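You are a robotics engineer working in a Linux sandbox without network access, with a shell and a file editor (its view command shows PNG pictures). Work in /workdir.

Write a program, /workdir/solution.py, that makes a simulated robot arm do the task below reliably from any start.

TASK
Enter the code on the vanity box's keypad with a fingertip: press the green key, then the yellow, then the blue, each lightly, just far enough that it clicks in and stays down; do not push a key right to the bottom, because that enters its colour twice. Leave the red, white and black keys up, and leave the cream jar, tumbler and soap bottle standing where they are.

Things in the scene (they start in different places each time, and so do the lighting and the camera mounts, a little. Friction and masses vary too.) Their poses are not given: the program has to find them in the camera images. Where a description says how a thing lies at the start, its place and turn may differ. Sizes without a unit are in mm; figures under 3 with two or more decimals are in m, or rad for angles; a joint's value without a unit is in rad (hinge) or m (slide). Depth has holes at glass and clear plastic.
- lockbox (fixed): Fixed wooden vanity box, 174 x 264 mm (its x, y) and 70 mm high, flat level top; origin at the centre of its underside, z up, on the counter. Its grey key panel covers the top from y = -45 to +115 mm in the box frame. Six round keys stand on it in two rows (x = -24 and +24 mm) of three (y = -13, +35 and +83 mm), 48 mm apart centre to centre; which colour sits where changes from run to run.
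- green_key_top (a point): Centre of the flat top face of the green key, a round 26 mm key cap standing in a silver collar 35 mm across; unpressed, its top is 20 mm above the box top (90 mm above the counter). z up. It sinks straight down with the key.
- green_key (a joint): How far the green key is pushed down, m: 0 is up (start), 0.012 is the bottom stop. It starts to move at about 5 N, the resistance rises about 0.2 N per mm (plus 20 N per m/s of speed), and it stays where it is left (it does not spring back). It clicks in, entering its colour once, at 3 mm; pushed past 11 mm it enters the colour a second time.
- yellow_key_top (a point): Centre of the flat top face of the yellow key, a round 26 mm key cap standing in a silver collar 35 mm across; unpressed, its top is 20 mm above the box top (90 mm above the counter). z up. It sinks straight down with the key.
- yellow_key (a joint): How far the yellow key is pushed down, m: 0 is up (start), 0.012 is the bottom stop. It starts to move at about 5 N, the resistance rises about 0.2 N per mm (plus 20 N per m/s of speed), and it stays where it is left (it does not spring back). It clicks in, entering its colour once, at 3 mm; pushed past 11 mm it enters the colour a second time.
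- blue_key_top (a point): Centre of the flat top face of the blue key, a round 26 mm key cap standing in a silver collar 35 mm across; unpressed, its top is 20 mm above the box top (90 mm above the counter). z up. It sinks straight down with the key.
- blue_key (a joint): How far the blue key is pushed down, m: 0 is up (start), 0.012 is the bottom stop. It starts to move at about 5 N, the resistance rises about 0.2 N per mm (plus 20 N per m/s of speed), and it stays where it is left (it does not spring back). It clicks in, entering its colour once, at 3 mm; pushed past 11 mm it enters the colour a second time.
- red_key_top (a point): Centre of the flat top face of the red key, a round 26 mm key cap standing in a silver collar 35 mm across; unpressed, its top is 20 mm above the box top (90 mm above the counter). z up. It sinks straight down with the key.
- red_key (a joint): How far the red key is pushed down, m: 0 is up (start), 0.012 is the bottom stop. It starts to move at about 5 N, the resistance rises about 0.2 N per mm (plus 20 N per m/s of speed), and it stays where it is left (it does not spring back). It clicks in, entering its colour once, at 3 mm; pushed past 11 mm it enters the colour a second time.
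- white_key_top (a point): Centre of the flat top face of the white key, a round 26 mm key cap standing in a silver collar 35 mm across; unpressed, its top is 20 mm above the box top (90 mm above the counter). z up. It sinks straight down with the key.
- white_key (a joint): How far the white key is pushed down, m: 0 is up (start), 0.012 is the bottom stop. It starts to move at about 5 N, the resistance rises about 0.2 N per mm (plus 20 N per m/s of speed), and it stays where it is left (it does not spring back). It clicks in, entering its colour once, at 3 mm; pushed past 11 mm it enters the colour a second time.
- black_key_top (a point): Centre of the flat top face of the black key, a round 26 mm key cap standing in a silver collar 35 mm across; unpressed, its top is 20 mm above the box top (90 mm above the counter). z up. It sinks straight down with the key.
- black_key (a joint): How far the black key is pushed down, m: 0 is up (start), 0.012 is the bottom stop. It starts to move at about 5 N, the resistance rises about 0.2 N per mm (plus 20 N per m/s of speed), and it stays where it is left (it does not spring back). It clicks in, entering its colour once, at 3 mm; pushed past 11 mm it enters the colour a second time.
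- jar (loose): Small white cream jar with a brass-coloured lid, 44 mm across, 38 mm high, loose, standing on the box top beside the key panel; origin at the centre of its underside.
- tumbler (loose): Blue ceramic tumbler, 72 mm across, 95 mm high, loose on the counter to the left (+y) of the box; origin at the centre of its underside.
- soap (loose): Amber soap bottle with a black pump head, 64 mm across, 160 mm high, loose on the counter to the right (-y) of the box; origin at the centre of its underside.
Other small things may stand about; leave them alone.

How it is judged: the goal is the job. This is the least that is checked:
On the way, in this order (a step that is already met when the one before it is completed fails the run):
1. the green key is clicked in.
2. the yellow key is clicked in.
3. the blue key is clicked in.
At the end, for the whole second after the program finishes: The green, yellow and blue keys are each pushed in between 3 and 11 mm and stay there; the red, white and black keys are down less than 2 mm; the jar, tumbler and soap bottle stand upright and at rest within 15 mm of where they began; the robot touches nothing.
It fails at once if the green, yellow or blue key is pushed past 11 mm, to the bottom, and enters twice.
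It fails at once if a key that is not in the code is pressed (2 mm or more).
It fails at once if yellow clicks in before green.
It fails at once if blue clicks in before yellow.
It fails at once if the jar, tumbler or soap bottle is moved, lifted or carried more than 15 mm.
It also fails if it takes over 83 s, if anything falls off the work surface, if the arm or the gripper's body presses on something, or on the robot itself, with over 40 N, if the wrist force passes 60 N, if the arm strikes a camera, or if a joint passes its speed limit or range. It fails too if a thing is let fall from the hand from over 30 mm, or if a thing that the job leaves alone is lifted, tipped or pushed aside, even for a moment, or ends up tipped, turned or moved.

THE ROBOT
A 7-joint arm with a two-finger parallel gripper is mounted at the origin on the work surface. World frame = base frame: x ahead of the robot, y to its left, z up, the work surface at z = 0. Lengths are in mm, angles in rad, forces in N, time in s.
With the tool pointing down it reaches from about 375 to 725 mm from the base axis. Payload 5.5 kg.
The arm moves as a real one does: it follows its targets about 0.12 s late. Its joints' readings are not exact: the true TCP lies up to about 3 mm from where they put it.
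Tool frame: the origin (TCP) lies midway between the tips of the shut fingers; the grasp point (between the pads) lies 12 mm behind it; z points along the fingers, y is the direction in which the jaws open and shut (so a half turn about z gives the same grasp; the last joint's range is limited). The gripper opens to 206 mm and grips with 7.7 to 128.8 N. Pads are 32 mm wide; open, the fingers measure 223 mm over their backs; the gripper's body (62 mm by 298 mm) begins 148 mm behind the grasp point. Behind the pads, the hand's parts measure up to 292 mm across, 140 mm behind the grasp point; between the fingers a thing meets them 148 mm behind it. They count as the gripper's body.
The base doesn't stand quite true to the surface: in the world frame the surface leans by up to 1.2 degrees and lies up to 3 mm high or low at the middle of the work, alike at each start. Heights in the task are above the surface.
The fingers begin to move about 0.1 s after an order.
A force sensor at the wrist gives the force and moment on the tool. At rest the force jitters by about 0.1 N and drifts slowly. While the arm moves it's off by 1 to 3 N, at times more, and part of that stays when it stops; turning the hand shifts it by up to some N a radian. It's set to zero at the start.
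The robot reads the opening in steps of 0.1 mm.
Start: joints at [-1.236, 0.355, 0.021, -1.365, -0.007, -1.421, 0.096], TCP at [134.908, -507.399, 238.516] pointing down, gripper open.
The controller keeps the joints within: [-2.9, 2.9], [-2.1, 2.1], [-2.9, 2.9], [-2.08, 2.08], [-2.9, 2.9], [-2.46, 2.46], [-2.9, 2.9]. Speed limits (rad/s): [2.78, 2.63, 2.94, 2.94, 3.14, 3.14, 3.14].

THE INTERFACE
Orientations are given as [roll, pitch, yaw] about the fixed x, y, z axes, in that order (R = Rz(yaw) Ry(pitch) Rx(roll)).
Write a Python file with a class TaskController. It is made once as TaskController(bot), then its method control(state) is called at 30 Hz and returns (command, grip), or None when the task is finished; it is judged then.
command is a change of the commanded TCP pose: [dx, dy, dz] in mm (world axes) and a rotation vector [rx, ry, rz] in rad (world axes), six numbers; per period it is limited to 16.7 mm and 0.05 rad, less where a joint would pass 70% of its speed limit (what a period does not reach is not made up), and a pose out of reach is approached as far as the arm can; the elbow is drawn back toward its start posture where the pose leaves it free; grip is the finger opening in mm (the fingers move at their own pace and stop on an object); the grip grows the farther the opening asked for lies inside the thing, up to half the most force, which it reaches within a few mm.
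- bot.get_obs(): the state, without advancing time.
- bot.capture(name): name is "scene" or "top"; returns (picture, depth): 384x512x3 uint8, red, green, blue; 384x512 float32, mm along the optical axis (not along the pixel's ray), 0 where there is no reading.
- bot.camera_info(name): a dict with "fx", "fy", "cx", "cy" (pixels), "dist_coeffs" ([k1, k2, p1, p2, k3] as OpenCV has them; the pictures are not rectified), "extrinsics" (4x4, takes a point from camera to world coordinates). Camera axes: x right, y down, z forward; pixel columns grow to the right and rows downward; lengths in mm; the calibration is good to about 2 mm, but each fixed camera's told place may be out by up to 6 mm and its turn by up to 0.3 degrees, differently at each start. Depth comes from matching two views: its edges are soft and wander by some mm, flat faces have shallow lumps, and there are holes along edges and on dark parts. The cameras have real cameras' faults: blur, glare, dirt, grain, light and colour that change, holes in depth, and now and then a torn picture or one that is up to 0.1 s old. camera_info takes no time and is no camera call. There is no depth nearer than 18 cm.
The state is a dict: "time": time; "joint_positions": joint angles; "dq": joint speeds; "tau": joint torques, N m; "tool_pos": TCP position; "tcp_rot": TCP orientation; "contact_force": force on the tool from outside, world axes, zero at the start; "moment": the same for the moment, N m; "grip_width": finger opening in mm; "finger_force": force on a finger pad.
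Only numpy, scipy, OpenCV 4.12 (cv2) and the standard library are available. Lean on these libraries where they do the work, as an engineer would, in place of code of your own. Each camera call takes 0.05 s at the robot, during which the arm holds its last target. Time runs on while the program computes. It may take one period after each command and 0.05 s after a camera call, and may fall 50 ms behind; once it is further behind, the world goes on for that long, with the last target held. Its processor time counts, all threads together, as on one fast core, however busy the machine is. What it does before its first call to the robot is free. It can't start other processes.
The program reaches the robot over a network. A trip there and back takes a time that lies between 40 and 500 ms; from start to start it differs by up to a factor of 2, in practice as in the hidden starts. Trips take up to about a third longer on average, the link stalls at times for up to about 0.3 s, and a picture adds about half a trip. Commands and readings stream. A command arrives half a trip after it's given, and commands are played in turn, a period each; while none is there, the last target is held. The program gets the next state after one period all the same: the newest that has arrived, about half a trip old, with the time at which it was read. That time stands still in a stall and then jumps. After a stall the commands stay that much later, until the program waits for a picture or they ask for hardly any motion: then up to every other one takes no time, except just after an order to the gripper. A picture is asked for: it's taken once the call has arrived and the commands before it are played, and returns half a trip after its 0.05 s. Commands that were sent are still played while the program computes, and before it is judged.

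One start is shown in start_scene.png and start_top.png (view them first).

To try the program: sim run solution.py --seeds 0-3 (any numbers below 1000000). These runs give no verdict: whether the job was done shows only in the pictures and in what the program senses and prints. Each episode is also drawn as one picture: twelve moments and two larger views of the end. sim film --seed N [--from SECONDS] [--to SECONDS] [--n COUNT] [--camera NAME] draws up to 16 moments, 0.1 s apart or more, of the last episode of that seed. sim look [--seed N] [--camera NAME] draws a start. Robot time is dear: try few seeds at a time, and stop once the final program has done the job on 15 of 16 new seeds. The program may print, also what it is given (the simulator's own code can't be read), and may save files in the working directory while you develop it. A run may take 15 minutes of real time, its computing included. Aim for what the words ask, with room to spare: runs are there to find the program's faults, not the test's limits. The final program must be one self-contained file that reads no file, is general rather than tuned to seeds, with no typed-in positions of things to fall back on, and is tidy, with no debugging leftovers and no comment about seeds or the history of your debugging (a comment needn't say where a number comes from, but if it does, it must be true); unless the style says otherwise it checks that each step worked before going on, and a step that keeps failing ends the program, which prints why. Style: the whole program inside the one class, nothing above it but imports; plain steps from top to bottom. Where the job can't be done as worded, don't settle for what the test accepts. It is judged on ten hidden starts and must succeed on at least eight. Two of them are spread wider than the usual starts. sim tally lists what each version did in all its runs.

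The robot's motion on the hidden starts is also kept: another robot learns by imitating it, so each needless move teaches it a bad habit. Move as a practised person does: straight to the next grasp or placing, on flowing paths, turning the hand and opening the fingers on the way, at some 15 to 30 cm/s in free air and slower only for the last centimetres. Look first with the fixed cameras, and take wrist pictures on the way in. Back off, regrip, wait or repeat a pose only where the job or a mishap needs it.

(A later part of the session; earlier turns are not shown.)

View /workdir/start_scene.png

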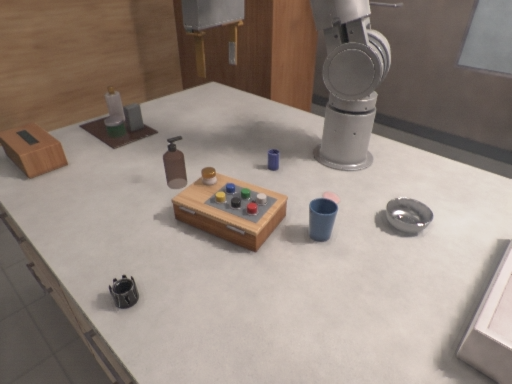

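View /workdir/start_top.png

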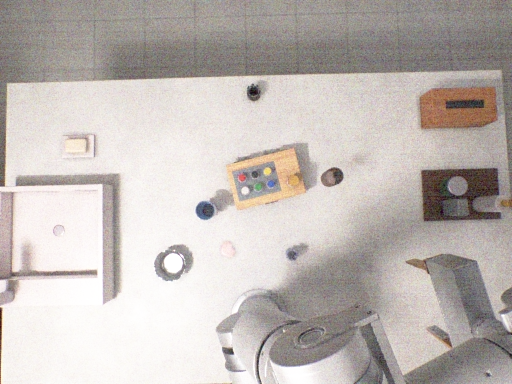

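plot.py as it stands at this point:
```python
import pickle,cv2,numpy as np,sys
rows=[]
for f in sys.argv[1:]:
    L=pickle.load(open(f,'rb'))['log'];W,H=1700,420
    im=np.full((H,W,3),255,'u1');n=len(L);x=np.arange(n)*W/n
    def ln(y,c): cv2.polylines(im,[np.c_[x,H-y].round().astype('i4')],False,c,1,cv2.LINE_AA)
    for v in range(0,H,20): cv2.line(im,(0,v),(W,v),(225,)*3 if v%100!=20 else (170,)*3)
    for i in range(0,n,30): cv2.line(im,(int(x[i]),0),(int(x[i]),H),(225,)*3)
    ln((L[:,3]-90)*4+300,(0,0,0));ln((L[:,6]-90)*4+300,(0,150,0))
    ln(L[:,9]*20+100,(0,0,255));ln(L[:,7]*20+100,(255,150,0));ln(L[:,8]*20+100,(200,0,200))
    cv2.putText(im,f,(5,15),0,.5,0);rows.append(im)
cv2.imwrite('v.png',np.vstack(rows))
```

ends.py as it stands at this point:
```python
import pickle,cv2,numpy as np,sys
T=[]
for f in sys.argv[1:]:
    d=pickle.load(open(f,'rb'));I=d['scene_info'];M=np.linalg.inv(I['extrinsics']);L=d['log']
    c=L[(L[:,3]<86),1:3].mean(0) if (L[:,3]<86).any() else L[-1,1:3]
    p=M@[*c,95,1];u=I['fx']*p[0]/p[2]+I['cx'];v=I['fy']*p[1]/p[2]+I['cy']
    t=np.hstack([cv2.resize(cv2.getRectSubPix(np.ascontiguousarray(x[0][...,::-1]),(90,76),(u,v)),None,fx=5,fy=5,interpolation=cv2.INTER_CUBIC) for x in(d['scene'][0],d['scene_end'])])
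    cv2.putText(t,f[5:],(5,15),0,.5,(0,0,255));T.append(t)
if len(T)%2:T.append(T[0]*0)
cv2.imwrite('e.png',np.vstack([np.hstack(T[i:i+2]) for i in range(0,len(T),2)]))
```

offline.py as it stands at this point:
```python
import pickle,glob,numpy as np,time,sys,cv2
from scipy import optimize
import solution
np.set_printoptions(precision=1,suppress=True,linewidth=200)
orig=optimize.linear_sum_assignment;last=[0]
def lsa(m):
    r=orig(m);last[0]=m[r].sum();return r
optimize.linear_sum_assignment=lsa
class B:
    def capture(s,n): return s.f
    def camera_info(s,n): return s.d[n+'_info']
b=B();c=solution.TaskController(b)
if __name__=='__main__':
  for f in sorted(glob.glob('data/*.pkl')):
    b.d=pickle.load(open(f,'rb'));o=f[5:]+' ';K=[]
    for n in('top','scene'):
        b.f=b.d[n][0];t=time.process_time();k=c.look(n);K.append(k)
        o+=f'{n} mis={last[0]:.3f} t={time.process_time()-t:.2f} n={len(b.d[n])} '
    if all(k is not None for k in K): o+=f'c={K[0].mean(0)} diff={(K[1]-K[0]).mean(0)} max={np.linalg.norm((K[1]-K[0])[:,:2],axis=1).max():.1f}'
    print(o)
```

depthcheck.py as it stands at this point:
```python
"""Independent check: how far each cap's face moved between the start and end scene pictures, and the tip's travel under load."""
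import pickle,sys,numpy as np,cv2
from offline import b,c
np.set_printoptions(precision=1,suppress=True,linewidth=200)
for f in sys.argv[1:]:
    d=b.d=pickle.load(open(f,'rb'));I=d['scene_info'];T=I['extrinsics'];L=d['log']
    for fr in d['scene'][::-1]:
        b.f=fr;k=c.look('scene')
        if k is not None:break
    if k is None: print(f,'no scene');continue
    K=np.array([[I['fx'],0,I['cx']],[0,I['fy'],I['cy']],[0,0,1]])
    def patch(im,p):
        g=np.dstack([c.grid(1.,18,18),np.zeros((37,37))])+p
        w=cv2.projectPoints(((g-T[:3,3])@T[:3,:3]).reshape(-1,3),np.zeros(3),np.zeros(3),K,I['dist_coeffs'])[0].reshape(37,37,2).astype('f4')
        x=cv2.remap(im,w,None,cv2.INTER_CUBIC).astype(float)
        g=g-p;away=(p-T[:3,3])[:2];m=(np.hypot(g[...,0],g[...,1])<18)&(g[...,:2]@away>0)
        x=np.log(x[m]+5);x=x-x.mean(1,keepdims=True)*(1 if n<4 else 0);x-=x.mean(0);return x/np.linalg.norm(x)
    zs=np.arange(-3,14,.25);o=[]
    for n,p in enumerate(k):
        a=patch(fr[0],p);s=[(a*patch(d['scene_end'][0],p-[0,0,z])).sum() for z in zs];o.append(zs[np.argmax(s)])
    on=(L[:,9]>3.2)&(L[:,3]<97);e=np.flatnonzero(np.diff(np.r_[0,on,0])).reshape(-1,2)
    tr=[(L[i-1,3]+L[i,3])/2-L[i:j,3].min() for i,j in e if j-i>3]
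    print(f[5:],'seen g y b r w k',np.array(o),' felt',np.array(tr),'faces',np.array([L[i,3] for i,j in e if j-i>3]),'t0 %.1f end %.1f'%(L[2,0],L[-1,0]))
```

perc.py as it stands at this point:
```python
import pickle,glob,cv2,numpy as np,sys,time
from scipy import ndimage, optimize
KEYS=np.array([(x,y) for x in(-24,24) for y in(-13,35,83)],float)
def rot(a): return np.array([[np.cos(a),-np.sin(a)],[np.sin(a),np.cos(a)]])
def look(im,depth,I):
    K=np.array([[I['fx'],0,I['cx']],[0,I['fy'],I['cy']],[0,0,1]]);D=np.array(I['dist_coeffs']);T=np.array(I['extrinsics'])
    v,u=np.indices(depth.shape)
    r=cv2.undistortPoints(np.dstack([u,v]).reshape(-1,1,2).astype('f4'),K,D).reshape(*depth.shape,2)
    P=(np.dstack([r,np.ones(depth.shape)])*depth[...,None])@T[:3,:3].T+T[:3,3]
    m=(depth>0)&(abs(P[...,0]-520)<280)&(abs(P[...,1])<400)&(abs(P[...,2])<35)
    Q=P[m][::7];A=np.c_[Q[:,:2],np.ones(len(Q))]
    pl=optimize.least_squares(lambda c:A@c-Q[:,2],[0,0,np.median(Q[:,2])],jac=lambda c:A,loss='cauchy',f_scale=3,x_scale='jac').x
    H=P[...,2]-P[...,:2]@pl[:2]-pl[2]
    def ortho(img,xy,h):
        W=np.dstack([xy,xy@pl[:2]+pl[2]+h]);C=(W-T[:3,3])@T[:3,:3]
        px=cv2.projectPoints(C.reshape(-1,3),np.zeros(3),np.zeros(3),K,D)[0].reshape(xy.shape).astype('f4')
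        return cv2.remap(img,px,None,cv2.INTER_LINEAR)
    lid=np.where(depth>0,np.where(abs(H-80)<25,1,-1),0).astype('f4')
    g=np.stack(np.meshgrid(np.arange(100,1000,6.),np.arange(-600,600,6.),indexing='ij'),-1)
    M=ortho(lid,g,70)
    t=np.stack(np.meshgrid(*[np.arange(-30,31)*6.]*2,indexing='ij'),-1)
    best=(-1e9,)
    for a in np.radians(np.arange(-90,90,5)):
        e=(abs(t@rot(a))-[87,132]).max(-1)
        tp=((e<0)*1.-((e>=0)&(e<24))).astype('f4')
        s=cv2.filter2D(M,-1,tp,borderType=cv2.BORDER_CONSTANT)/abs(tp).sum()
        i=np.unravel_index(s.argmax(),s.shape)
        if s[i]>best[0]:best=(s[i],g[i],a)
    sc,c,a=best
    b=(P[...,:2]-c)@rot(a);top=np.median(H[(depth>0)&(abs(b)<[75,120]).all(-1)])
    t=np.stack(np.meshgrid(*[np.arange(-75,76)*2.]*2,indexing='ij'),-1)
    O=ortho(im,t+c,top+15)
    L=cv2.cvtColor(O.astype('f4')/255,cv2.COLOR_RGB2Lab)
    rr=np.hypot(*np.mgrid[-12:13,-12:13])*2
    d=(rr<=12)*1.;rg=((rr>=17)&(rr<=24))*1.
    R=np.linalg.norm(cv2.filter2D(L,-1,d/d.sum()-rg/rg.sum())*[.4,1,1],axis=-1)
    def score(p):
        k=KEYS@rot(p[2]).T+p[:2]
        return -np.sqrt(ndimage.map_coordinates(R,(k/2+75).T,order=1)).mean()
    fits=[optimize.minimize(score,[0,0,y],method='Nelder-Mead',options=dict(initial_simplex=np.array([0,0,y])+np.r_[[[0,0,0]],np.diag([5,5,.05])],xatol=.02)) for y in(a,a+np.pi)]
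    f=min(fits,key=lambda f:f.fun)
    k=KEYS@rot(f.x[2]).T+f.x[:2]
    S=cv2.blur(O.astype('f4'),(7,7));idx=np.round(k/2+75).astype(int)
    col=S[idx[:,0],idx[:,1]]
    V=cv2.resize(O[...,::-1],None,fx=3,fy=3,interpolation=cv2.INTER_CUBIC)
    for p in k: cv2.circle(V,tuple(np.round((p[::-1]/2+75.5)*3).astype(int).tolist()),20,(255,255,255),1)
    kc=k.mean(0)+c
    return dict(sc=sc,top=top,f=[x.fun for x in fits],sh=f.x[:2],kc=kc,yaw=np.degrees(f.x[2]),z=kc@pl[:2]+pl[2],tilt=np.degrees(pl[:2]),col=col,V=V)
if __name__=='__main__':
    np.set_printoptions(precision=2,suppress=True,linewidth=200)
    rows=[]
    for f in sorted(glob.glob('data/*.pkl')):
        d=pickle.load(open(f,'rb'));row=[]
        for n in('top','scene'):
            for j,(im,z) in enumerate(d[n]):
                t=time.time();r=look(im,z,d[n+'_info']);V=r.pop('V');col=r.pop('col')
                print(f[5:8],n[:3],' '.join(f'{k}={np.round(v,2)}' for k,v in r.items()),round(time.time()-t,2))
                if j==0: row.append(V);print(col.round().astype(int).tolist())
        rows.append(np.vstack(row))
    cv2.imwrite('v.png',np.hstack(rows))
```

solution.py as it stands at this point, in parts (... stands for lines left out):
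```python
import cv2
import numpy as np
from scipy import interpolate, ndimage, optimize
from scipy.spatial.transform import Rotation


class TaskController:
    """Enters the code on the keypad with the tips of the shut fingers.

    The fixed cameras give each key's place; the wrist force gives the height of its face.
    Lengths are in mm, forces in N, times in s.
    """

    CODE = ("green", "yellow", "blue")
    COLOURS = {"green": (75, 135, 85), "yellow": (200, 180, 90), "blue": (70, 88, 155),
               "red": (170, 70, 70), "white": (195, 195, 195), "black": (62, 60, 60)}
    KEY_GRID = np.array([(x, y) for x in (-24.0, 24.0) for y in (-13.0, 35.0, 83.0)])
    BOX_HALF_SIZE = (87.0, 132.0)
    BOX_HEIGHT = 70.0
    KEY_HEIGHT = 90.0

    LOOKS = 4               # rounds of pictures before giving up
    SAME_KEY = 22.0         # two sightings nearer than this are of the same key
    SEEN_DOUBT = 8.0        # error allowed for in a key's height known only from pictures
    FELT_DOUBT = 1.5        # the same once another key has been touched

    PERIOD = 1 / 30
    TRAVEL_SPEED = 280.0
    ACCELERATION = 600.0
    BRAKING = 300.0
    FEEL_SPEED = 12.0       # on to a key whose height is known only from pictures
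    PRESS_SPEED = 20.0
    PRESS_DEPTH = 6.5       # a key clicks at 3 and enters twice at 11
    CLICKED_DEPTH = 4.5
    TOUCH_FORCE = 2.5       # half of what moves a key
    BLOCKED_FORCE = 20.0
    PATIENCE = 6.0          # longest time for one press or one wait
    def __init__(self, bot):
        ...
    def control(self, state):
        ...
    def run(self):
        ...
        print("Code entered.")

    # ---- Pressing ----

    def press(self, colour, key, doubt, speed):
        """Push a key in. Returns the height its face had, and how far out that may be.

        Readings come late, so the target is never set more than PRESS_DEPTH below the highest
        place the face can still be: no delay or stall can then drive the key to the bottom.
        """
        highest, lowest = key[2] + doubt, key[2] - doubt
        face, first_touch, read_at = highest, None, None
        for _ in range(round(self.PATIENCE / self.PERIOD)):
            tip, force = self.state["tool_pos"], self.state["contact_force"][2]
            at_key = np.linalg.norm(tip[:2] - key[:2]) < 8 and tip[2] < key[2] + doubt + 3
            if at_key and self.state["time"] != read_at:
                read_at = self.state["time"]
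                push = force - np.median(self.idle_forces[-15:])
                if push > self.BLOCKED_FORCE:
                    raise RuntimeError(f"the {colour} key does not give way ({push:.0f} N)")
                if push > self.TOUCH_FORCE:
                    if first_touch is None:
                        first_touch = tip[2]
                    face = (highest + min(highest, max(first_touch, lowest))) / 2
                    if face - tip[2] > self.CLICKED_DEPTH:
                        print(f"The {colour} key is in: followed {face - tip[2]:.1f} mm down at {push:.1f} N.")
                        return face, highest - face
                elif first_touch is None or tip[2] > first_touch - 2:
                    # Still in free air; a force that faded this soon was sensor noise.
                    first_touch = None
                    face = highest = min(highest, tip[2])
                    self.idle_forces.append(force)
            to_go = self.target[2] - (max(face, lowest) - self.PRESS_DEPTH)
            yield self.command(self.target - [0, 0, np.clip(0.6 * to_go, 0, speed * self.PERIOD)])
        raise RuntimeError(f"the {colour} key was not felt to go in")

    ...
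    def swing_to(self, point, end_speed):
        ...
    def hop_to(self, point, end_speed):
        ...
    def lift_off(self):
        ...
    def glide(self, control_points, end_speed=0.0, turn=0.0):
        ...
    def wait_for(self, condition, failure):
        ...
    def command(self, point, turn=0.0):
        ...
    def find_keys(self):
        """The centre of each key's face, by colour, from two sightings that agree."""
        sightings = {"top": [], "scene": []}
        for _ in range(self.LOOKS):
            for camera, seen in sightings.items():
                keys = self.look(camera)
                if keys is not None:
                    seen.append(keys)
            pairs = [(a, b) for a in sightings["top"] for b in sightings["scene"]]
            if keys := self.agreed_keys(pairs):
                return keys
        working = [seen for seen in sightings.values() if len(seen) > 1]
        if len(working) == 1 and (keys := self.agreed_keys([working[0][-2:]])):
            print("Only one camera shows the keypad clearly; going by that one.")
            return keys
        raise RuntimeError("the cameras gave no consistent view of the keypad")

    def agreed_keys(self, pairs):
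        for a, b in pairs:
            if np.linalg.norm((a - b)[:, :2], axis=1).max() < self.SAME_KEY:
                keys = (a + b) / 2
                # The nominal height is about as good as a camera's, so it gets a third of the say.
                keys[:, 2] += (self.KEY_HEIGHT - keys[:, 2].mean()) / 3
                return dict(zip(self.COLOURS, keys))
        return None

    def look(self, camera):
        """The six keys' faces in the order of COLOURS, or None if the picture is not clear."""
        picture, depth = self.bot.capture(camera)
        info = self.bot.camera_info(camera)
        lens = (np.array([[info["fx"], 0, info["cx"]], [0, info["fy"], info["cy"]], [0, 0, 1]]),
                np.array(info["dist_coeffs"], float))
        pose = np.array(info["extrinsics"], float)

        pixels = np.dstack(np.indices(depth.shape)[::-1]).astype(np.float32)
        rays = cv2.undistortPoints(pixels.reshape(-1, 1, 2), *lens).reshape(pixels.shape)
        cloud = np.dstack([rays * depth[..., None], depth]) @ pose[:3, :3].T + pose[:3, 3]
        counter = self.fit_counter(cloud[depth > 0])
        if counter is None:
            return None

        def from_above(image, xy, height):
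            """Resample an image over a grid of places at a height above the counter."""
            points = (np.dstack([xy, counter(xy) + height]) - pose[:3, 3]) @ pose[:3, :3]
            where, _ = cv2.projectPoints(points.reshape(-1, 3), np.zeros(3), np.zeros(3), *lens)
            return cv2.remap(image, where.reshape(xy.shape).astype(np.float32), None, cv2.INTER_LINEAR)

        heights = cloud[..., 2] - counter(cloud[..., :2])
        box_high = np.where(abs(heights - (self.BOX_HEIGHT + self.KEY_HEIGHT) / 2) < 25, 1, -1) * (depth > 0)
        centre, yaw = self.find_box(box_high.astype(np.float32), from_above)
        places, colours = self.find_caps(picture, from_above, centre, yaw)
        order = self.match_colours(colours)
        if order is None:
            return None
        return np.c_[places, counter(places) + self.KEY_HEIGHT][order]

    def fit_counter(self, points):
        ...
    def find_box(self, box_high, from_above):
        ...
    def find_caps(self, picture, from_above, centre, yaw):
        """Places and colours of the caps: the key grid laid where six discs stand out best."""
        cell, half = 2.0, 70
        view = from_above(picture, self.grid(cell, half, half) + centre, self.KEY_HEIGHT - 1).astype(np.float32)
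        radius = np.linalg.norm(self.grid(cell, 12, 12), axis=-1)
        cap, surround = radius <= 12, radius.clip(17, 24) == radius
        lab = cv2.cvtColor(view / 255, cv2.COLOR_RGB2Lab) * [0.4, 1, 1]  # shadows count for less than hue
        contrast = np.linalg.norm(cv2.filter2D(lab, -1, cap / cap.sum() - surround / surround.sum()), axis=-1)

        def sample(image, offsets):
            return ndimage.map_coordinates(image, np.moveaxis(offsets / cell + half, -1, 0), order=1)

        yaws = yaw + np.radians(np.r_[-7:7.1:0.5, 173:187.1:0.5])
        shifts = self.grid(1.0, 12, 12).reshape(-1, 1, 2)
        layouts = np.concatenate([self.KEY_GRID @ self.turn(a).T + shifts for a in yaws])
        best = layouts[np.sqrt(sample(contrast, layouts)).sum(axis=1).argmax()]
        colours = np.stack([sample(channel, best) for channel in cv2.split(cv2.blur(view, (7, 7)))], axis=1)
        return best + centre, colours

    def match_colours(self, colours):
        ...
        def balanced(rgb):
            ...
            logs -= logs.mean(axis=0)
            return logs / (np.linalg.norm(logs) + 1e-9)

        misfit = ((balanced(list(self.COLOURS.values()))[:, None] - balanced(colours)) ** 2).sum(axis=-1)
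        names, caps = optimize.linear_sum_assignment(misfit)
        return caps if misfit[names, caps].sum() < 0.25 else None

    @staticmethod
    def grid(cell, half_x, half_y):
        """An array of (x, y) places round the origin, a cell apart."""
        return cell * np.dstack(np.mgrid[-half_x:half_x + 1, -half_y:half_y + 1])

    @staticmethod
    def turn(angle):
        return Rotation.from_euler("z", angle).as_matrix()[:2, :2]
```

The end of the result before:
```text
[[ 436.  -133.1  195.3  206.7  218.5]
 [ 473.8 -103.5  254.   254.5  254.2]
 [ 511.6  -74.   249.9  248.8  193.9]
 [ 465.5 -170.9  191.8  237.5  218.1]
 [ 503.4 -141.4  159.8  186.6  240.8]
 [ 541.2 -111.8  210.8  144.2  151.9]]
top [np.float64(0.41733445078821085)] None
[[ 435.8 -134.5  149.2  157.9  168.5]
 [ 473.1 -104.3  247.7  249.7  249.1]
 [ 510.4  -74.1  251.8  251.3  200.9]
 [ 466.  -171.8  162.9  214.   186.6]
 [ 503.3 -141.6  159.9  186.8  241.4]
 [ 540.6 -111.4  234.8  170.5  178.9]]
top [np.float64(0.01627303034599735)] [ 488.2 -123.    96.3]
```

```bash
cd /workdir; python - <<'E'
s=open('solution.py').read()
def rep(a,b):
    global s
    assert s.count(a)==1,a
    s=s.replace(a,b)
rep('''        places, colours = self.find_caps(picture, from_above, centre, yaw)
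        order = self.match_colours(colours)
        if order is None:
            return None
        return np.c_[places, counter(places) + self.KEY_HEIGHT][order]
''','''        layouts = [self.name_caps(*caps) for caps in self.find_caps(picture, from_above, centre, yaw)]
        misfit, places = min(layouts, key=lambda layout: layout[0])
        if misfit > self.COLOUR_MISFIT:
            return None
        return np.c_[places, counter(places) + self.KEY_HEIGHT]
''')
rep('''        """Places and colours of the caps: the key grid laid where six discs stand out best."""''',
'''        """Places and colours where six discs stand out best, for each way round the box may lie."""''')
rep('''        cap, surround = radius <= 12, radius.clip(17, 24) == radius''','''        cap, surround = radius <= 12, (radius >= 17) & (radius <= 24)''')
a=s.index('        yaws = yaw + np.radians');b=s.index('    @staticmethod\n    def grid')
s=s[:a]+'''        channels = cv2.split(cv2.blur(view, (7, 7)))
        shifts = self.grid(1.0, 14, 14).reshape(-1, 1, 2)
        caps = []
        for way_round in (yaw, yaw + np.pi):
            yaws = way_round + np.radians(np.arange(-7, 7.1, 0.5))
            layouts = np.concatenate([self.KEY_GRID @ self.turn(angle).T + shifts for angle in yaws])
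            best = layouts[np.sqrt(sample(contrast, layouts)).sum(axis=1).argmax()]
            caps.append((best + centre, np.stack([sample(channel, best) for channel in channels], axis=1)))
        return caps

    def name_caps(self, places, colours):
        """How badly the caps' colours fit COLOURS, and their places in that order."""
        def balanced(rgb):
            """Log colours freed of the light's tint and contrast, with brightness played down."""
            logs = np.log(np.array(rgb, float) + 5)
            logs -= logs.mean(axis=0)
            logs -= 0.75 * logs.mean(axis=1, keepdims=True)
            return logs / (np.linalg.norm(logs) + 1e-9)

        misfit = ((balanced(list(self.COLOURS.values()))[:, None] - balanced(colours)) ** 2).sum(axis=-1)
        names, caps = optimize.linear_sum_assignment(misfit)
        return misfit[names, caps].sum(), places[caps]

'''+s[b:]
rep('''    SAME_KEY = 22.0 ''','''    COLOUR_MISFIT = 0.2     # most that is accepted; 0 is a perfect match, 2 no likeness at all
    SAME_KEY = 22.0 ''')
rep('''        Readings come late, so the target is never set more than PRESS_DEPTH below the highest
        place the face can still be: no delay or stall can then drive the key to the bottom.
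''','''        Readings come late, so the target is never set more than PRESS_DEPTH + FELT_DOUBT below
        the highest place the face can still be: a slow link cannot drive the key to the bottom.
''')
rep('''        face, first_touch, read_at = highest, None, None
''','''        first_touch = read_at = None
''')
rep('''                    face = highest = min(highest, tip[2])
                    self.idle_forces.append(force)
''','''                    highest = min(highest, tip[2])
                    self.idle_forces.append(force)
            if first_touch is None:
                face = np.clip(key[2], highest - self.FELT_DOUBT, highest)
''')
open('solution.py','w').write(s)
E
mv old/* data/; python offline.py | cut -c1-200
cat > stress.py <<'E'
import pickle,glob,numpy as np,cv2
from offline import b,c
rng=np.random.default_rng(0);nc=c.name_caps;M=[]
def w(*a):
    r=nc(*a);M.append(r[0]);return r
c.name_caps=w
res={};good=[];bad=[]
for f in sorted(glob.glob('data/*.pkl')):
  d=b.d=pickle.load(open(f,'rb'))
  for n in('top','scene'):
    b.f=im,z=d[n][0];M.clear();k0=c.look(n);good.append(min(M));bad.append(max(M))
    I=d[n+'_info'];p=np.linalg.inv(I['extrinsics'])@[*k0.mean(0),1];u=I['fx']*p[0]/p[2]+I['cx'];v=I['fy']*p[1]/p[2]+I['cy']
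    vv,uu=np.indices(z.shape)
    for kind in('glare','holes','tint','tear','dirt')*2:
        x=im.astype(float);zz=z.copy();g=np.exp(-((uu-u-rng.normal()*25)**2+(vv-v-rng.normal()*25)**2)/2/rng.uniform(12,50)**2)[...,None]
        if kind=='glare': x+=g*rng.uniform(60,150)
        if kind=='dirt': x=x*(1-.7*g)+.7*g*70
        if kind=='tint': x=x*rng.uniform(.75,1.25,3)*rng.uniform(.35,1.4)+rng.normal(size=x.shape)*8
        if kind=='holes': nz=cv2.GaussianBlur(rng.normal(size=z.shape),(0,0),8);zz[nz>0]=0
        if kind=='tear': r=int(v+rng.normal()*15);s=rng.integers(3,20);x[r:]=np.roll(x[r:],s,1)
        b.f=x.clip(0,255).astype('u1'),zz;k=c.look(n)
        e=None if k is None else np.linalg.norm((k-k0)[:3,:2],axis=1).max()
        o='none' if e is None else 'ok' if e<4 else 'off<10' if e<10 else 'WRONG'
        res.setdefault(kind,{}).setdefault(o,0);res[kind][o]+=1
print(np.round(good,2).tolist(),np.round(bad,2).tolist(),res,sep='\n')
E
python stress.py
cat > mock.py <<'E'
import numpy as np,io,contextlib,solution
out=[]
for s in range(400):
    r=np.random.default_rng(s);c=solution.TaskController(None)
    true={k:np.array([550+x,y,89+r.normal()*.4]) for k,(x,y) in zip(c.CODE,r.permutation(c.KEY_GRID))}
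    e=r.uniform(-6,6);c.find_keys=lambda:{k:np.r_[v[:2],89+e] for k,v in true.items()}
    half=int(r.integers(1,10));p=np.array([135,-507,238.]);t=p+[0,0,.4];q=[None]*half;H=[];dep=dict.fromkeys(true,0.);stall=0;bias=r.uniform(-2,2);fk=r.uniform(4,6);nz=0
    st=dict(time=0,tool_pos=p.copy(),contact_force=np.zeros(3),grip_width=0);buf=io.StringIO();done=0
    with contextlib.redirect_stdout(buf):
      for i in range(2000):
        if not done:
            o=c.control(st)
            if o is None: done=1
            else:q.append(np.array(o[0][:3]))
        elif not q: break
        if stall==0 and r.random()<.02: stall=int(r.integers(3,11));both=r.random()<.7
        if q and not(stall and both):
            x=q.pop(0)
            if x is not None:t=t+x
            if len(q)>half and q[0] is not None and abs(q[0]).max()<.05:t=t+q.pop(0)
        p=p+(t-p)*.28;nz=.6*nz+r.normal()*.35;f=bias+nz
        for k,v in true.items():
            if np.linalg.norm(p[:2]-v[:2])<25 and v[2]-p[2]>=dep[k]-.02 and p[2]<v[2]: dep[k]=max(dep[k],v[2]-p[2]);f+=fk+.2*dep[k]
        H.append(dict(time=i/30,tool_pos=p.copy(),contact_force=np.array([0,0,f]),grip_width=0))
        if stall: stall-=1
        else: st=H[max(0,i-half)]
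    out.append([*dep.values(),'entered' in buf.getvalue(),i/30])
    if not out[-1][3] or min(dep.values())<4 or max(dep.values())>9.3: print(s,half,round(e,1),np.round(out[-1],1),buf.getvalue()[-70:])
out=np.array(out);print(out.min(0).round(1),out.mean(0).round(2),out.max(0).round(1))
E
python mock.py
```

```text
d00_884.pkl top mis=0.400 t=0.23 n=3 scene mis=0.380 t=0.13 n=3 c=[ 490.6 -148.5   94.6] diff=[ -7.2   3.2 -13.8] max=8.4
d01_883.pkl top mis=0.458 t=0.14 n=3 scene mis=0.454 t=0.14 n=3 c=[542.6 209.4  87.7] diff=[ 8.  -6.  -4.1] max=10.0
d02_888.pkl top mis=0.556 t=0.15 n=3 scene mis=0.534 t=0.15 n=3 c=[591.1 -87.   86.7] diff=[2.7 8.  3.1] max=8.8
d03_882.pkl top mis=0.320 t=0.14 n=3 scene mis=0.226 t=0.14 n=3 c=[519.5 -26.2  86.4] diff=[-5.2  2.2  8. ] max=6.1
r224548_2211.pkl top mis=0.458 t=0.15 n=1 scene mis=0.449 t=0.14 n=1 c=[542.6 209.4  87.7] diff=[ 7.3 -6.9 -4.2] max=10.5
r224549_2210.pkl top mis=0.320 t=0.14 n=1 scene mis=0.255 t=0.14 n=1 c=[519.5 -26.2  86.4] diff=[-5.2  2.2  8. ] max=6.1
r224737_4018.pkl top mis=0.221 t=0.14 n=1 scene mis=0.172 t=0.14 n=1 c=[ 508.6 -130.8   87.4] diff=[3.3 7.9 2.2] max=8.9
r224738_4021.pkl top mis=0.306 t=0.14 n=1 scene mis=0.101 t=0.14 n=1 c=[551.2 192.6  89.8] diff=[ 0.  -2.  -7.3] max=2.0
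r224738_4022.pkl top mis=0.166 t=0.14 n=1 scene mis=0.060 t=0.14 n=1 c=[653.4 175.9  89.2] diff=[-7.6 -1.  -1.2] max=8.6
r224740_4020.pkl top mis=0.308 t=0.14 n=2 scene mis=0.285 t=0.14 n=2 c=[ 488.6 -122.5   96.2] diff=[ 6.6 -2.5 -7.9] max=8.0
[0.0, 0.02, 0.02, 0.01, 0.04, 0.03, 0.04, 0.0, 0.02, 0.01, 0.04, 0.0, 0.01, 0.01, 0.01, 0.02, 0.01, 0.0, 0.1, 0.03]
[0.4, 0.38, 0.46, 0.45, 0.56, 0.53, 0.32, 0.23, 0.46, 0.45, 0.32, 0.26, 0.22, 0.17, 0.31, 0.1, 0.17, 0.06, 0.31, 0.29]
{'glare': {'ok': 37, 'WRONG': 1, 'none': 2}, 'holes': {'ok': 37, 'none': 3}, 'tint': {'ok': 38, 'off<10': 1, 'none': 1}, 'tear': {'none': 11, 'WRONG': 14, 'ok': 10, 'off<10': 5}, 'dirt': {'ok': 40}}
[4.6 4.2 4.7 1.  8.4] [ 6.27  6.17  6.14  1.   11.02] [ 7.5  7.7  7.8  1.  15.3]
```

```bash
cd /workdir; python - <<'E'
s=open('solution.py').read()
def rep(a,b):
    global s
    assert s.count(a)==1,a
    s=s.replace(a,b)
rep('''        layouts = [self.name_caps(*caps) for caps in self.find_caps(picture, from_above, centre, yaw)]
        misfit, places = min(layouts, key=lambda layout: layout[0])
''','''        places, misfit = self.find_caps(picture, from_above, centre, yaw)
''')
rep('''        """Places and colours where six discs stand out best, for each way round the box may lie."""''',
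'''        """Lay the key grid where six discs stand out best, trying the box both ways round."""''')
rep('''        caps = []
''','''        fits = []
''')
rep('''            best = layouts[np.sqrt(sample(contrast, layouts)).sum(axis=1).argmax()]
            caps.append((best + centre, np.stack([sample(channel, best) for channel in channels], axis=1)))
        return caps

    def name_caps(self, places, colours):
        """How badly the caps' colours fit COLOURS, and their places in that order."""
''','''            scores = np.sqrt(sample(contrast, layouts)).sum(axis=1)
            best = layouts[scores.argmax()]
            order, misfit = self.match_colours(np.stack([sample(channel, best) for channel in channels], axis=1))
            fits.append((scores.max() * (1 - misfit), best[order] + centre, misfit))
        return max(fits, key=lambda fit: fit[0])[1:]

    def match_colours(self, colours):
        """Which cap has each of COLOURS, and how badly the colours fit."""
''')
rep("return misfit[names, caps].sum(), places[caps]","return caps, misfit[names, caps].sum()")
rep('''    LOOKS = 4               # rounds of pictures before giving up
''','''    CAMERA_GAPS = (14.0, 18.0, 22.0, 22.0)  # disagreement accepted in each round of pictures
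    REPEAT_GAP = 5.0        # the same between two pictures from one camera
''')
rep('''    SAME_KEY = 22.0         # two sightings nearer than this are of the same key
''','')
rep("for _ in range(self.LOOKS):","for gap in self.CAMERA_GAPS:")
rep("self.agreed_keys(pairs):","self.agreed_keys(pairs, gap):")
rep("self.agreed_keys([working[0][-2:]])","self.agreed_keys(combinations(working[0], 2), self.REPEAT_GAP)")
rep('''            pairs = [(a, b) for a in sightings["top"] for b in sightings["scene"]]
            if keys := self.agreed_keys(pairs, gap):''','''            if keys := self.agreed_keys(product(*sightings.values()), gap):''')
rep("import cv2\n","from itertools import combinations, product\n\nimport cv2\n")
a=s.index('    def agreed_keys');b=s.index('    def look(')
s=s[:a]+'''    def agreed_keys(self, pairs, gap):
        """The mean of the first pair of sightings that put the code's keys within a gap of each other."""
        for a, b in pairs:
            if np.linalg.norm((a - b)[:len(self.CODE), :2], axis=1).max() < gap:
                keys = (a + b) / 2
                # The nominal height is about as good as a camera's, so it gets a third of the say.
                keys[:, 2] += (self.KEY_HEIGHT - keys[:, 2].mean()) / 3
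                return dict(zip(self.COLOURS, keys))
        return None

'''+s[b:]
rep('''    COLOURS = {"green": (75, 135, 85), "yellow": (200, 180, 90), "blue": (70, 88, 155),
''','''    COLOURS = {"green": (75, 135, 85), "yellow": (200, 180, 90), "blue": (70, 88, 155),  # the code's first
''')
open('solution.py','w').write(s)
E
sed -i 's/c.name_caps/c.match_colours/g; s/M.append(r\[0\])/M.append(r[1])/' stress.py; python stress.py | tail -1
sed -i 's/last\[0\]=m\[r\].sum()/last[:]=[last[-1],m[r].sum()]/; s/mis={last\[0\]:.3f}/mis={min(last):.3f}/' offline.py
mkdir -p prev; mv data/r* prev/; cat solution.py wrap.txt > dev.py; sim run dev.py --seeds 100-105 | grep -v drawn; python offline.py | grep ^r; python depthcheck.py data/r*; python plot.py $(ls data/r*.pkl | head -3); python ends.py data/r*.pkl
```

View /workdir/v.png

View /workdir/e.png

```text
{'glare': {'ok': 37, 'WRONG': 1, 'none': 2}, 'holes': {'ok': 37, 'none': 3}, 'tint': {'ok': 38, 'off<10': 1, 'none': 1}, 'tear': {'none': 11, 'WRONG': 14, 'ok': 10, 'off<10': 5}, 'dirt': {'ok': 40}}
seed 100: ran (14.15 s, 0.42 s of it while the program computed)
  peaks (forces smoothed over 0.04 s; joint_speed as a share of its limit): {'wrist_N': 8.72, 'joint_speed': 0.18}
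  printed:
    The green key is in: followed 4.7 mm down at 5.7 N.
    The yellow key is in: followed 4.7 mm down at 5.7 N.
    The blue key is in: followed 4.6 mm down at 5.4 N.
    Code entered.
    /workdir/data/r224933_7555.pkl
seed 101: ran (15.67 s, 0.71 s of it while the program computed)
  peaks (forces smoothed over 0.04 s; joint_speed as a share of its limit): {'wrist_N': 8.52, 'joint_speed': 0.17}
  printed:
    The green key is in: followed 4.8 mm down at 5.6 N.
    The yellow key is in: followed 4.9 mm down at 6.7 N.
    The blue key is in: followed 4.5 mm down at 5.5 N.
    Code entered.
    /workdir/data/r224935_7557.pkl
seed 102: ran (13.45 s, 0.43 s of it while the program computed)
  peaks (forces smoothed over 0.04 s; joint_speed as a share of its limit): {'wrist_N': 8.78, 'joint_speed': 0.19}
  printed:
    The green key is in: followed 4.9 mm down at 5.6 N.
    The yellow key is in: followed 4.6 mm down at 5.7 N.
    The blue key is in: followed 4.7 mm down at 5.7 N.
    Code entered.
    /workdir/data/r224933_7558.pkl
seed 103: ran (15.47 s, 0.71 s of it while the program computed)
  peaks (forces smoothed over 0.04 s; joint_speed as a share of its limit): {'wrist_N': 9.38, 'joint_speed': 0.17}
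  printed:
    The green key is in: followed 4.7 mm down at 6.1 N.
    The yellow key is in: followed 5.0 mm down at 6.0 N.
    The blue key is in: followed 4.5 mm down at 5.9 N.
    Code entered.
    /workdir/data/r224934_7559.pkl
seed 104: ran (12.62 s, 0.38 s of it while the program computed)
  peaks (forces smoothed over 0.04 s; joint_speed as a share of its limit): {'wrist_N': 8.58, 'joint_speed': 0.17}
  printed:
    The green key is in: followed 4.6 mm down at 5.5 N.
    The yellow key is in: followed 5.0 mm down at 5.5 N.
    The blue key is in: followed 5.0 mm down at 5.8 N.
    Code entered.
    /workdir/data/r224942_8423.pkl
seed 105: ran (14.49 s, 0.38 s of it while the program computed)
  peaks (forces smoothed over 0.04 s; joint_speed as a share of its limit): {'wrist_N': 8.61, 'joint_speed': 0.19}
  printed:
    The green key is in: followed 4.9 mm down at 6.1 N.
    The yellow key is in: followed 4.5 mm down at 5.9 N.
    The blue key is in: followed 4.5 mm down at 5.7 N.
    Code entered.
    /workdir/data/r224943_8469.pkl
6 run
r224933_7555.pkl top mis=0.011 t=0.14 n=1 scene mis=0.008 t=0.15 n=1 c=[485.7 141.9  89.1] diff=[ 2.7 11.   2. ] max=11.6
r224933_7558.pkl top mis=0.006 t=0.15 n=1 scene mis=0.009 t=0.14 n=1 c=[538.1 141.9  91. ] diff=[-8.  -6.  -7.2] max=10.0
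r224934_7559.pkl top mis=0.004 t=0.15 n=2 scene mis=0.009 t=0.15 n=2 c=[565.8 -28.   89.6] diff=[ -1.4 -15.9  -3.4] max=16.6
r224935_7557.pkl top mis=0.008 t=0.14 n=2 scene mis=0.025 t=0.14 n=2 c=[527.4  23.8  91.3] diff=[13.5 11.8 -3.5] max=20.2
r224942_8423.pkl top mis=0.030 t=0.14 n=1 scene mis=0.074 t=0.14 n=1 c=[555.6  96.6  87.9] diff=[ 6.7  0.1 -0.8] max=7.2
r224943_8469.pkl top mis=0.006 t=0.14 n=1 scene mis=0.008 t=0.14 n=1 c=[484.6 105.9  86.6] diff=[-6.3 -8.   8.6] max=10.6
r224933_7555.pkl seen g y b r w k [2.  6.2 4.8 0.  0.2 0.2]  felt [6.  6.4 5.9] faces [87.2 87.5 88.3] t0 1.3 end 11.7
r224933_7558.pkl seen g y b r w k [ 3.   5.   5.5  0.8  0.2 -0.2]  felt [6.  6.4 6.1] faces [88.3 88.  88.8] t0 1.1 end 11.0
r224934_7559.pkl seen g y b r w k [6.8 5.5 3.2 0.5 0.8 0.5]  felt [7.  6.7 6.1] faces [89.8 90.7 89.2] t0 2.5 end 12.9
r224935_7557.pkl seen g y b r w k [ 4.   6.   4.  -0.5 -0.5 -0.5]  felt [6.  7.2 5.8] faces [88.8 88.5 89.4] t0 2.7 end 13.1
r224942_8423.pkl seen g y b r w k [ 5.8  6.   4.5  0.  -0.2  0.2]  felt [6.  6.3 5.8] faces [89.6 89.3 89.6] t0 1.1 end 10.4
r224943_8469.pkl seen g y b r w k [ 2.5  6.8  3.8  0.  -0.2  0. ]  felt [6.1 6.6 6.1] faces [87.3 87.7 87.1] t0 1.4 end 11.6
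```

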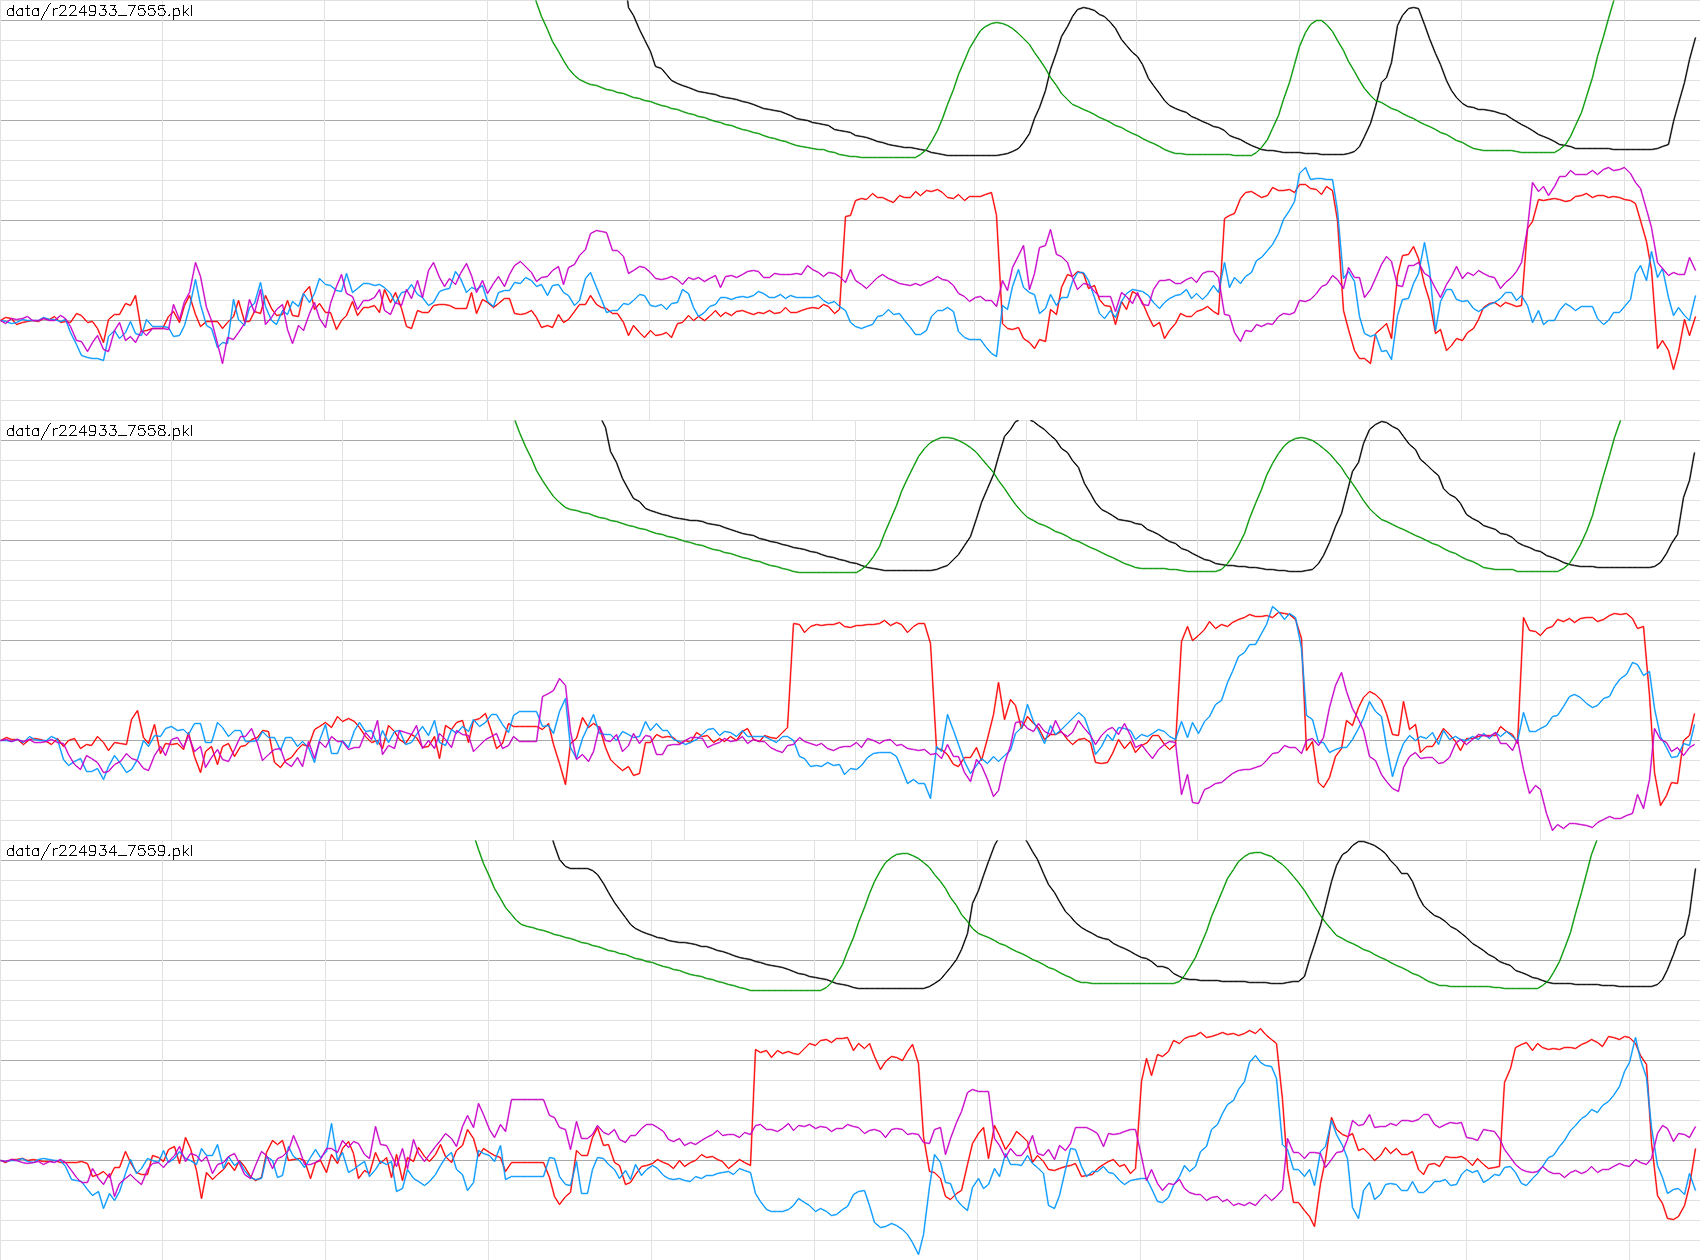

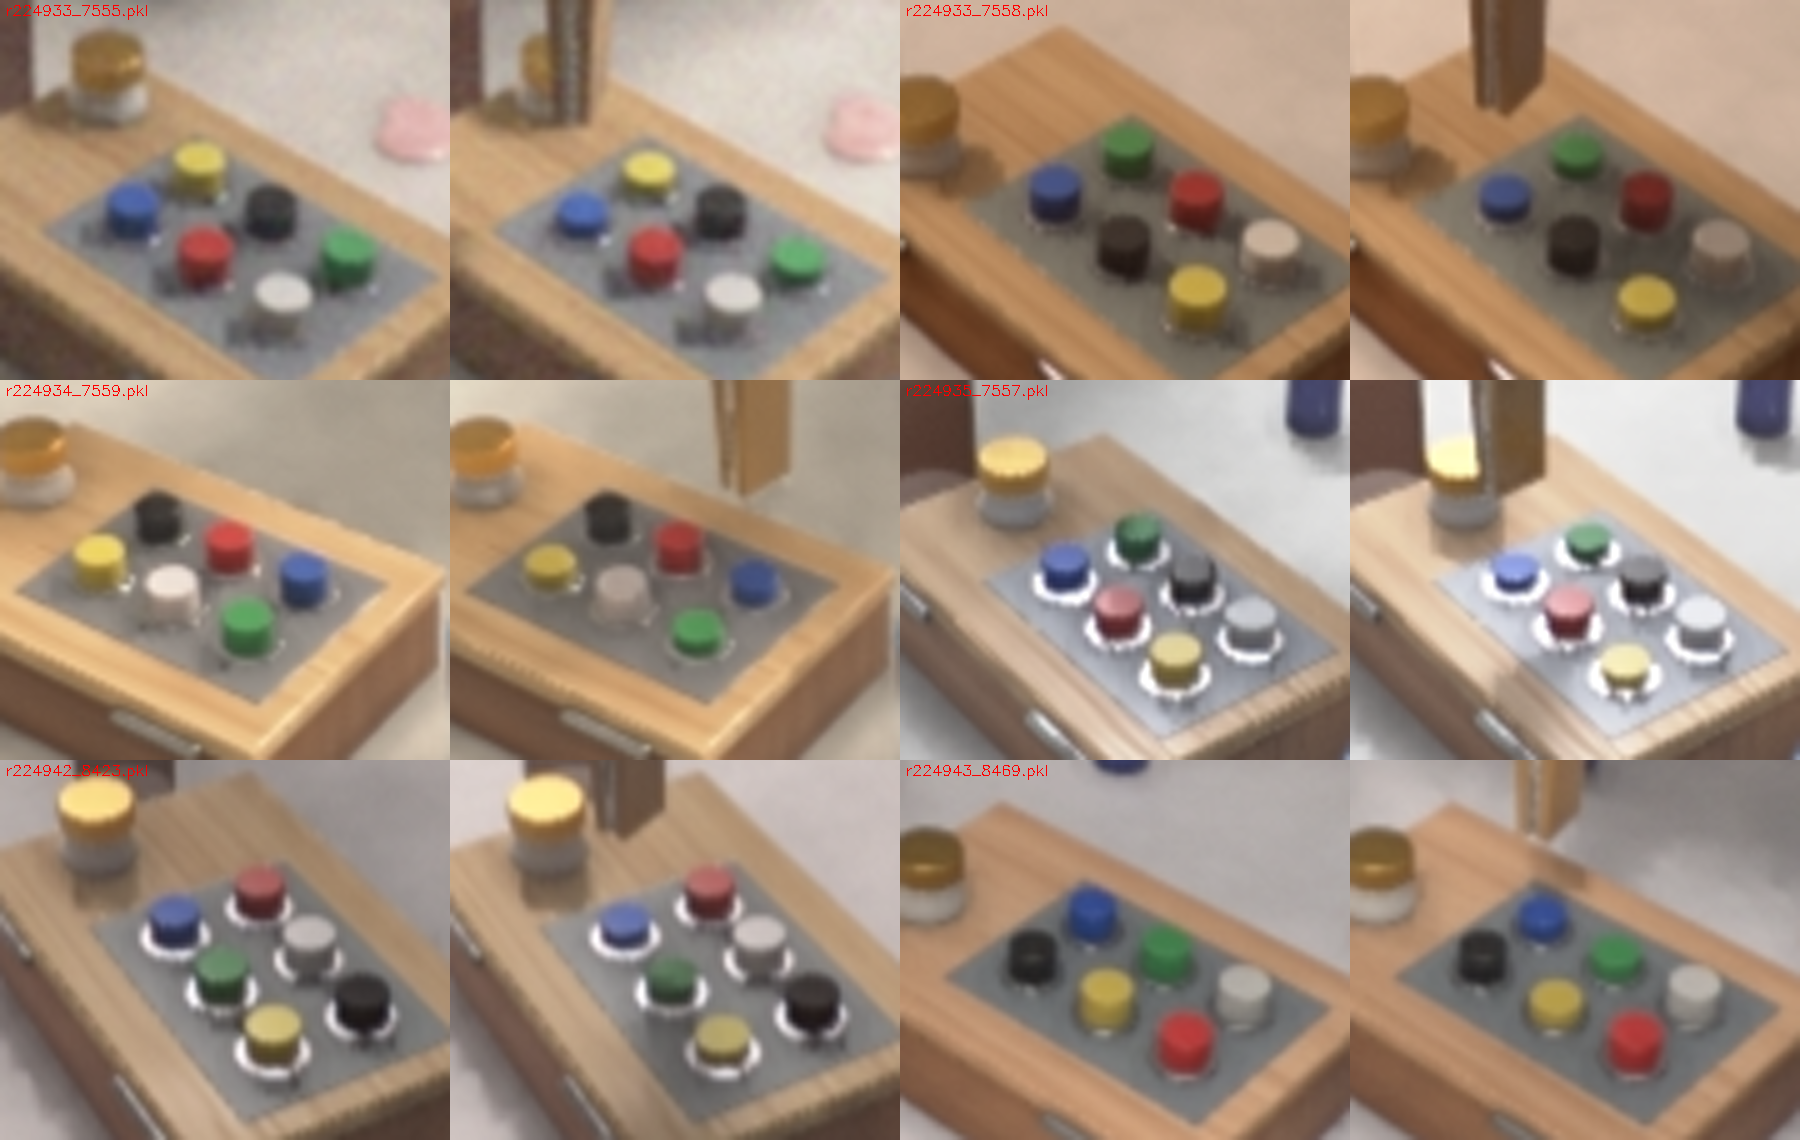

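```bash
cd /workdir; cat > depthcheck.py <<'E'
"""Independent check: fit a rendered cap (face, side, collar, panel) to the start and end scene pictures."""
import pickle,sys,numpy as np,cv2
from scipy import optimize,ndimage
from offline import b,c
np.set_printoptions(precision=1,suppress=True,linewidth=200)
for f in sys.argv[1:]:
    d=b.d=pickle.load(open(f,'rb'));I=d['scene_info'];T=I['extrinsics'];L=d['log']
    for fr in d['scene'][::-1]:
        b.f=fr;k=c.look('scene')
        if k is not None:break
    if k is None: print(f,'no scene');continue
    K=np.array([[I['fx'],0,I['cx']],[0,I['fy'],I['cy']],[0,0,1]])
    G=c.grid(1.,45,45)
    def patch(im,p):
        g=np.dstack([G,np.zeros(G.shape[:2])])+p
        w=cv2.projectPoints(((g-T[:3,3])@T[:3,:3]).reshape(-1,3),np.zeros(3),np.zeros(3),K,I['dist_coeffs'])[0].reshape(G.shape).astype('f4')
        return cv2.remap(im,w,None,cv2.INTER_CUBIC).astype(float)
    def cost(x,p,s,h):
        ln=(T[:2,3]-p[:2])/(T[2,3]-p[2]);g=G-s
        def seg(a,bb):
            t=np.clip(g@ln/(ln@ln),a,bb);return np.linalg.norm(g-t[...,None]*ln,axis=-1)
        m=seg(1,17)<18.5
        S=lambda r:np.clip(r+.5,0,1)
        face=S(13-seg(h,h));side=S(13-seg(h,18))-face;col=S(17.5-seg(18,19.5))*(1-face-side)
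        e=ln/np.linalg.norm(ln);lat=g@[-e[1],e[0]]/13;al=g@e/20;pan=1-face-side-col
        A=np.stack([cv2.GaussianBlur(a,(0,0),2.2)[m] for a in(face,side,side*lat,side*lat**2,col,col*lat,col*al,pan,pan*lat,pan*al)],1)
        y=x[m];return ((y-A@np.linalg.lstsq(A,y,rcond=None)[0])**2).mean()
    X0=[patch(fr[0],p) for p in k];X1=[patch(d['scene_end'][0],p) for p in k]
    s=optimize.minimize(lambda s:sum(np.log(cost(x,p,s,0)) for x,p in zip(X0,k)),[0,0],method='Nelder-Mead',options=dict(initial_simplex=[[0,0],[-4,0],[0,-4]],xatol=.2,fatol=.05)).x
    zs=np.arange(-4,13,.5)
    h=np.array([[zs[np.argmin([cost(x,p,s,z) for z in zs])] for x,p in zip(X,k)] for X in(X0,X1)])
    on=(L[:,9]>3.4)&(L[:,3]<97);e=np.flatnonzero(np.diff(np.r_[0,on,0])).reshape(-1,2)
    tr=[(L[i-1,3]+L[i,3])/2-L[i:j,3].min() for i,j in e if j-i>3]
    print(f[5:],'fit bias',s,'seen gyb rwk',h[1]-h[0],' felt',np.array(tr),'start %.1f end %.1f'%(L[2,0],L[-1,0]))
E
OMP_NUM_THREADS=1 python depthcheck.py data/r* prev/r*
```

```text
r224933_7555.pkl fit bias [ 0.  -0.3] seen gyb rwk [5.5 6.  5.  0.  0.  0. ]  felt [6.  6.4 5.9] start 1.3 end 11.7
r224933_7558.pkl fit bias [-0.2 -0.2] seen gyb rwk [5.5 6.5 5.5 0.  0.5 0.5]  felt [6.  6.4 6.1] start 1.1 end 11.0
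r224934_7559.pkl fit bias [-0.2 -0.2] seen gyb rwk [6.  6.5 4.5 0.5 0.5 0.5]  felt [7.  6.7 6.1] start 2.5 end 12.9
r224935_7557.pkl fit bias [3.8 3.8] seen gyb rwk [ 1.5 10.5  1.   1.   1.   0. ]  felt [6.  7.2 5.8] start 2.7 end 13.1
r224942_8423.pkl fit bias [-2.  -1.7] seen gyb rwk [0.  5.5 4.5 0.  0.  0.5]  felt [6.  6.3 5.8] start 1.1 end 10.4
r224943_8469.pkl fit bias [-0.7 -0.7] seen gyb rwk [5. 7. 5. 0. 0. 0.]  felt [6.1 6.6 6.1] start 1.4 end 11.6
r224548_2211.pkl fit bias [-0.1 -0.3] seen gyb rwk [ 6.   7.   6.   1.  -0.5  0. ]  felt [6.4 7.2 6.6] start 1.1 end 14.0
r224549_2210.pkl fit bias [-0.9 -2.5] seen gyb rwk [6.5 6.5 4.5 0.5 0.  5.5]  felt [6.6 6.5 6.4] start 1.3 end 14.2
r224737_4018.pkl fit bias [-0.  -1.7] seen gyb rwk [6. 6. 5. 0. 0. 0.]  felt [6.  6.5 5.9] start 1.2 end 10.4
r224738_4021.pkl fit bias [-0.6 -0.3] seen gyb rwk [5.5 7.  5.  0.  0.  0.5]  felt [5.9 7.1 5.8] start 1.4 end 12.6
r224738_4022.pkl fit bias [-2.  -2.5] seen gyb rwk [ 5.5  6.5  5.5  0.   0.  -1.5]  felt [5.9 6.9 5.9] start 1.6 end 12.7
r224740_4020.pkl fit bias [-0.4 -1.2] seen gyb rwk [6.  6.5 5.  0.5 0.  0. ]  felt [6.1 6.5 5.9] start 3.2 end 13.5
```

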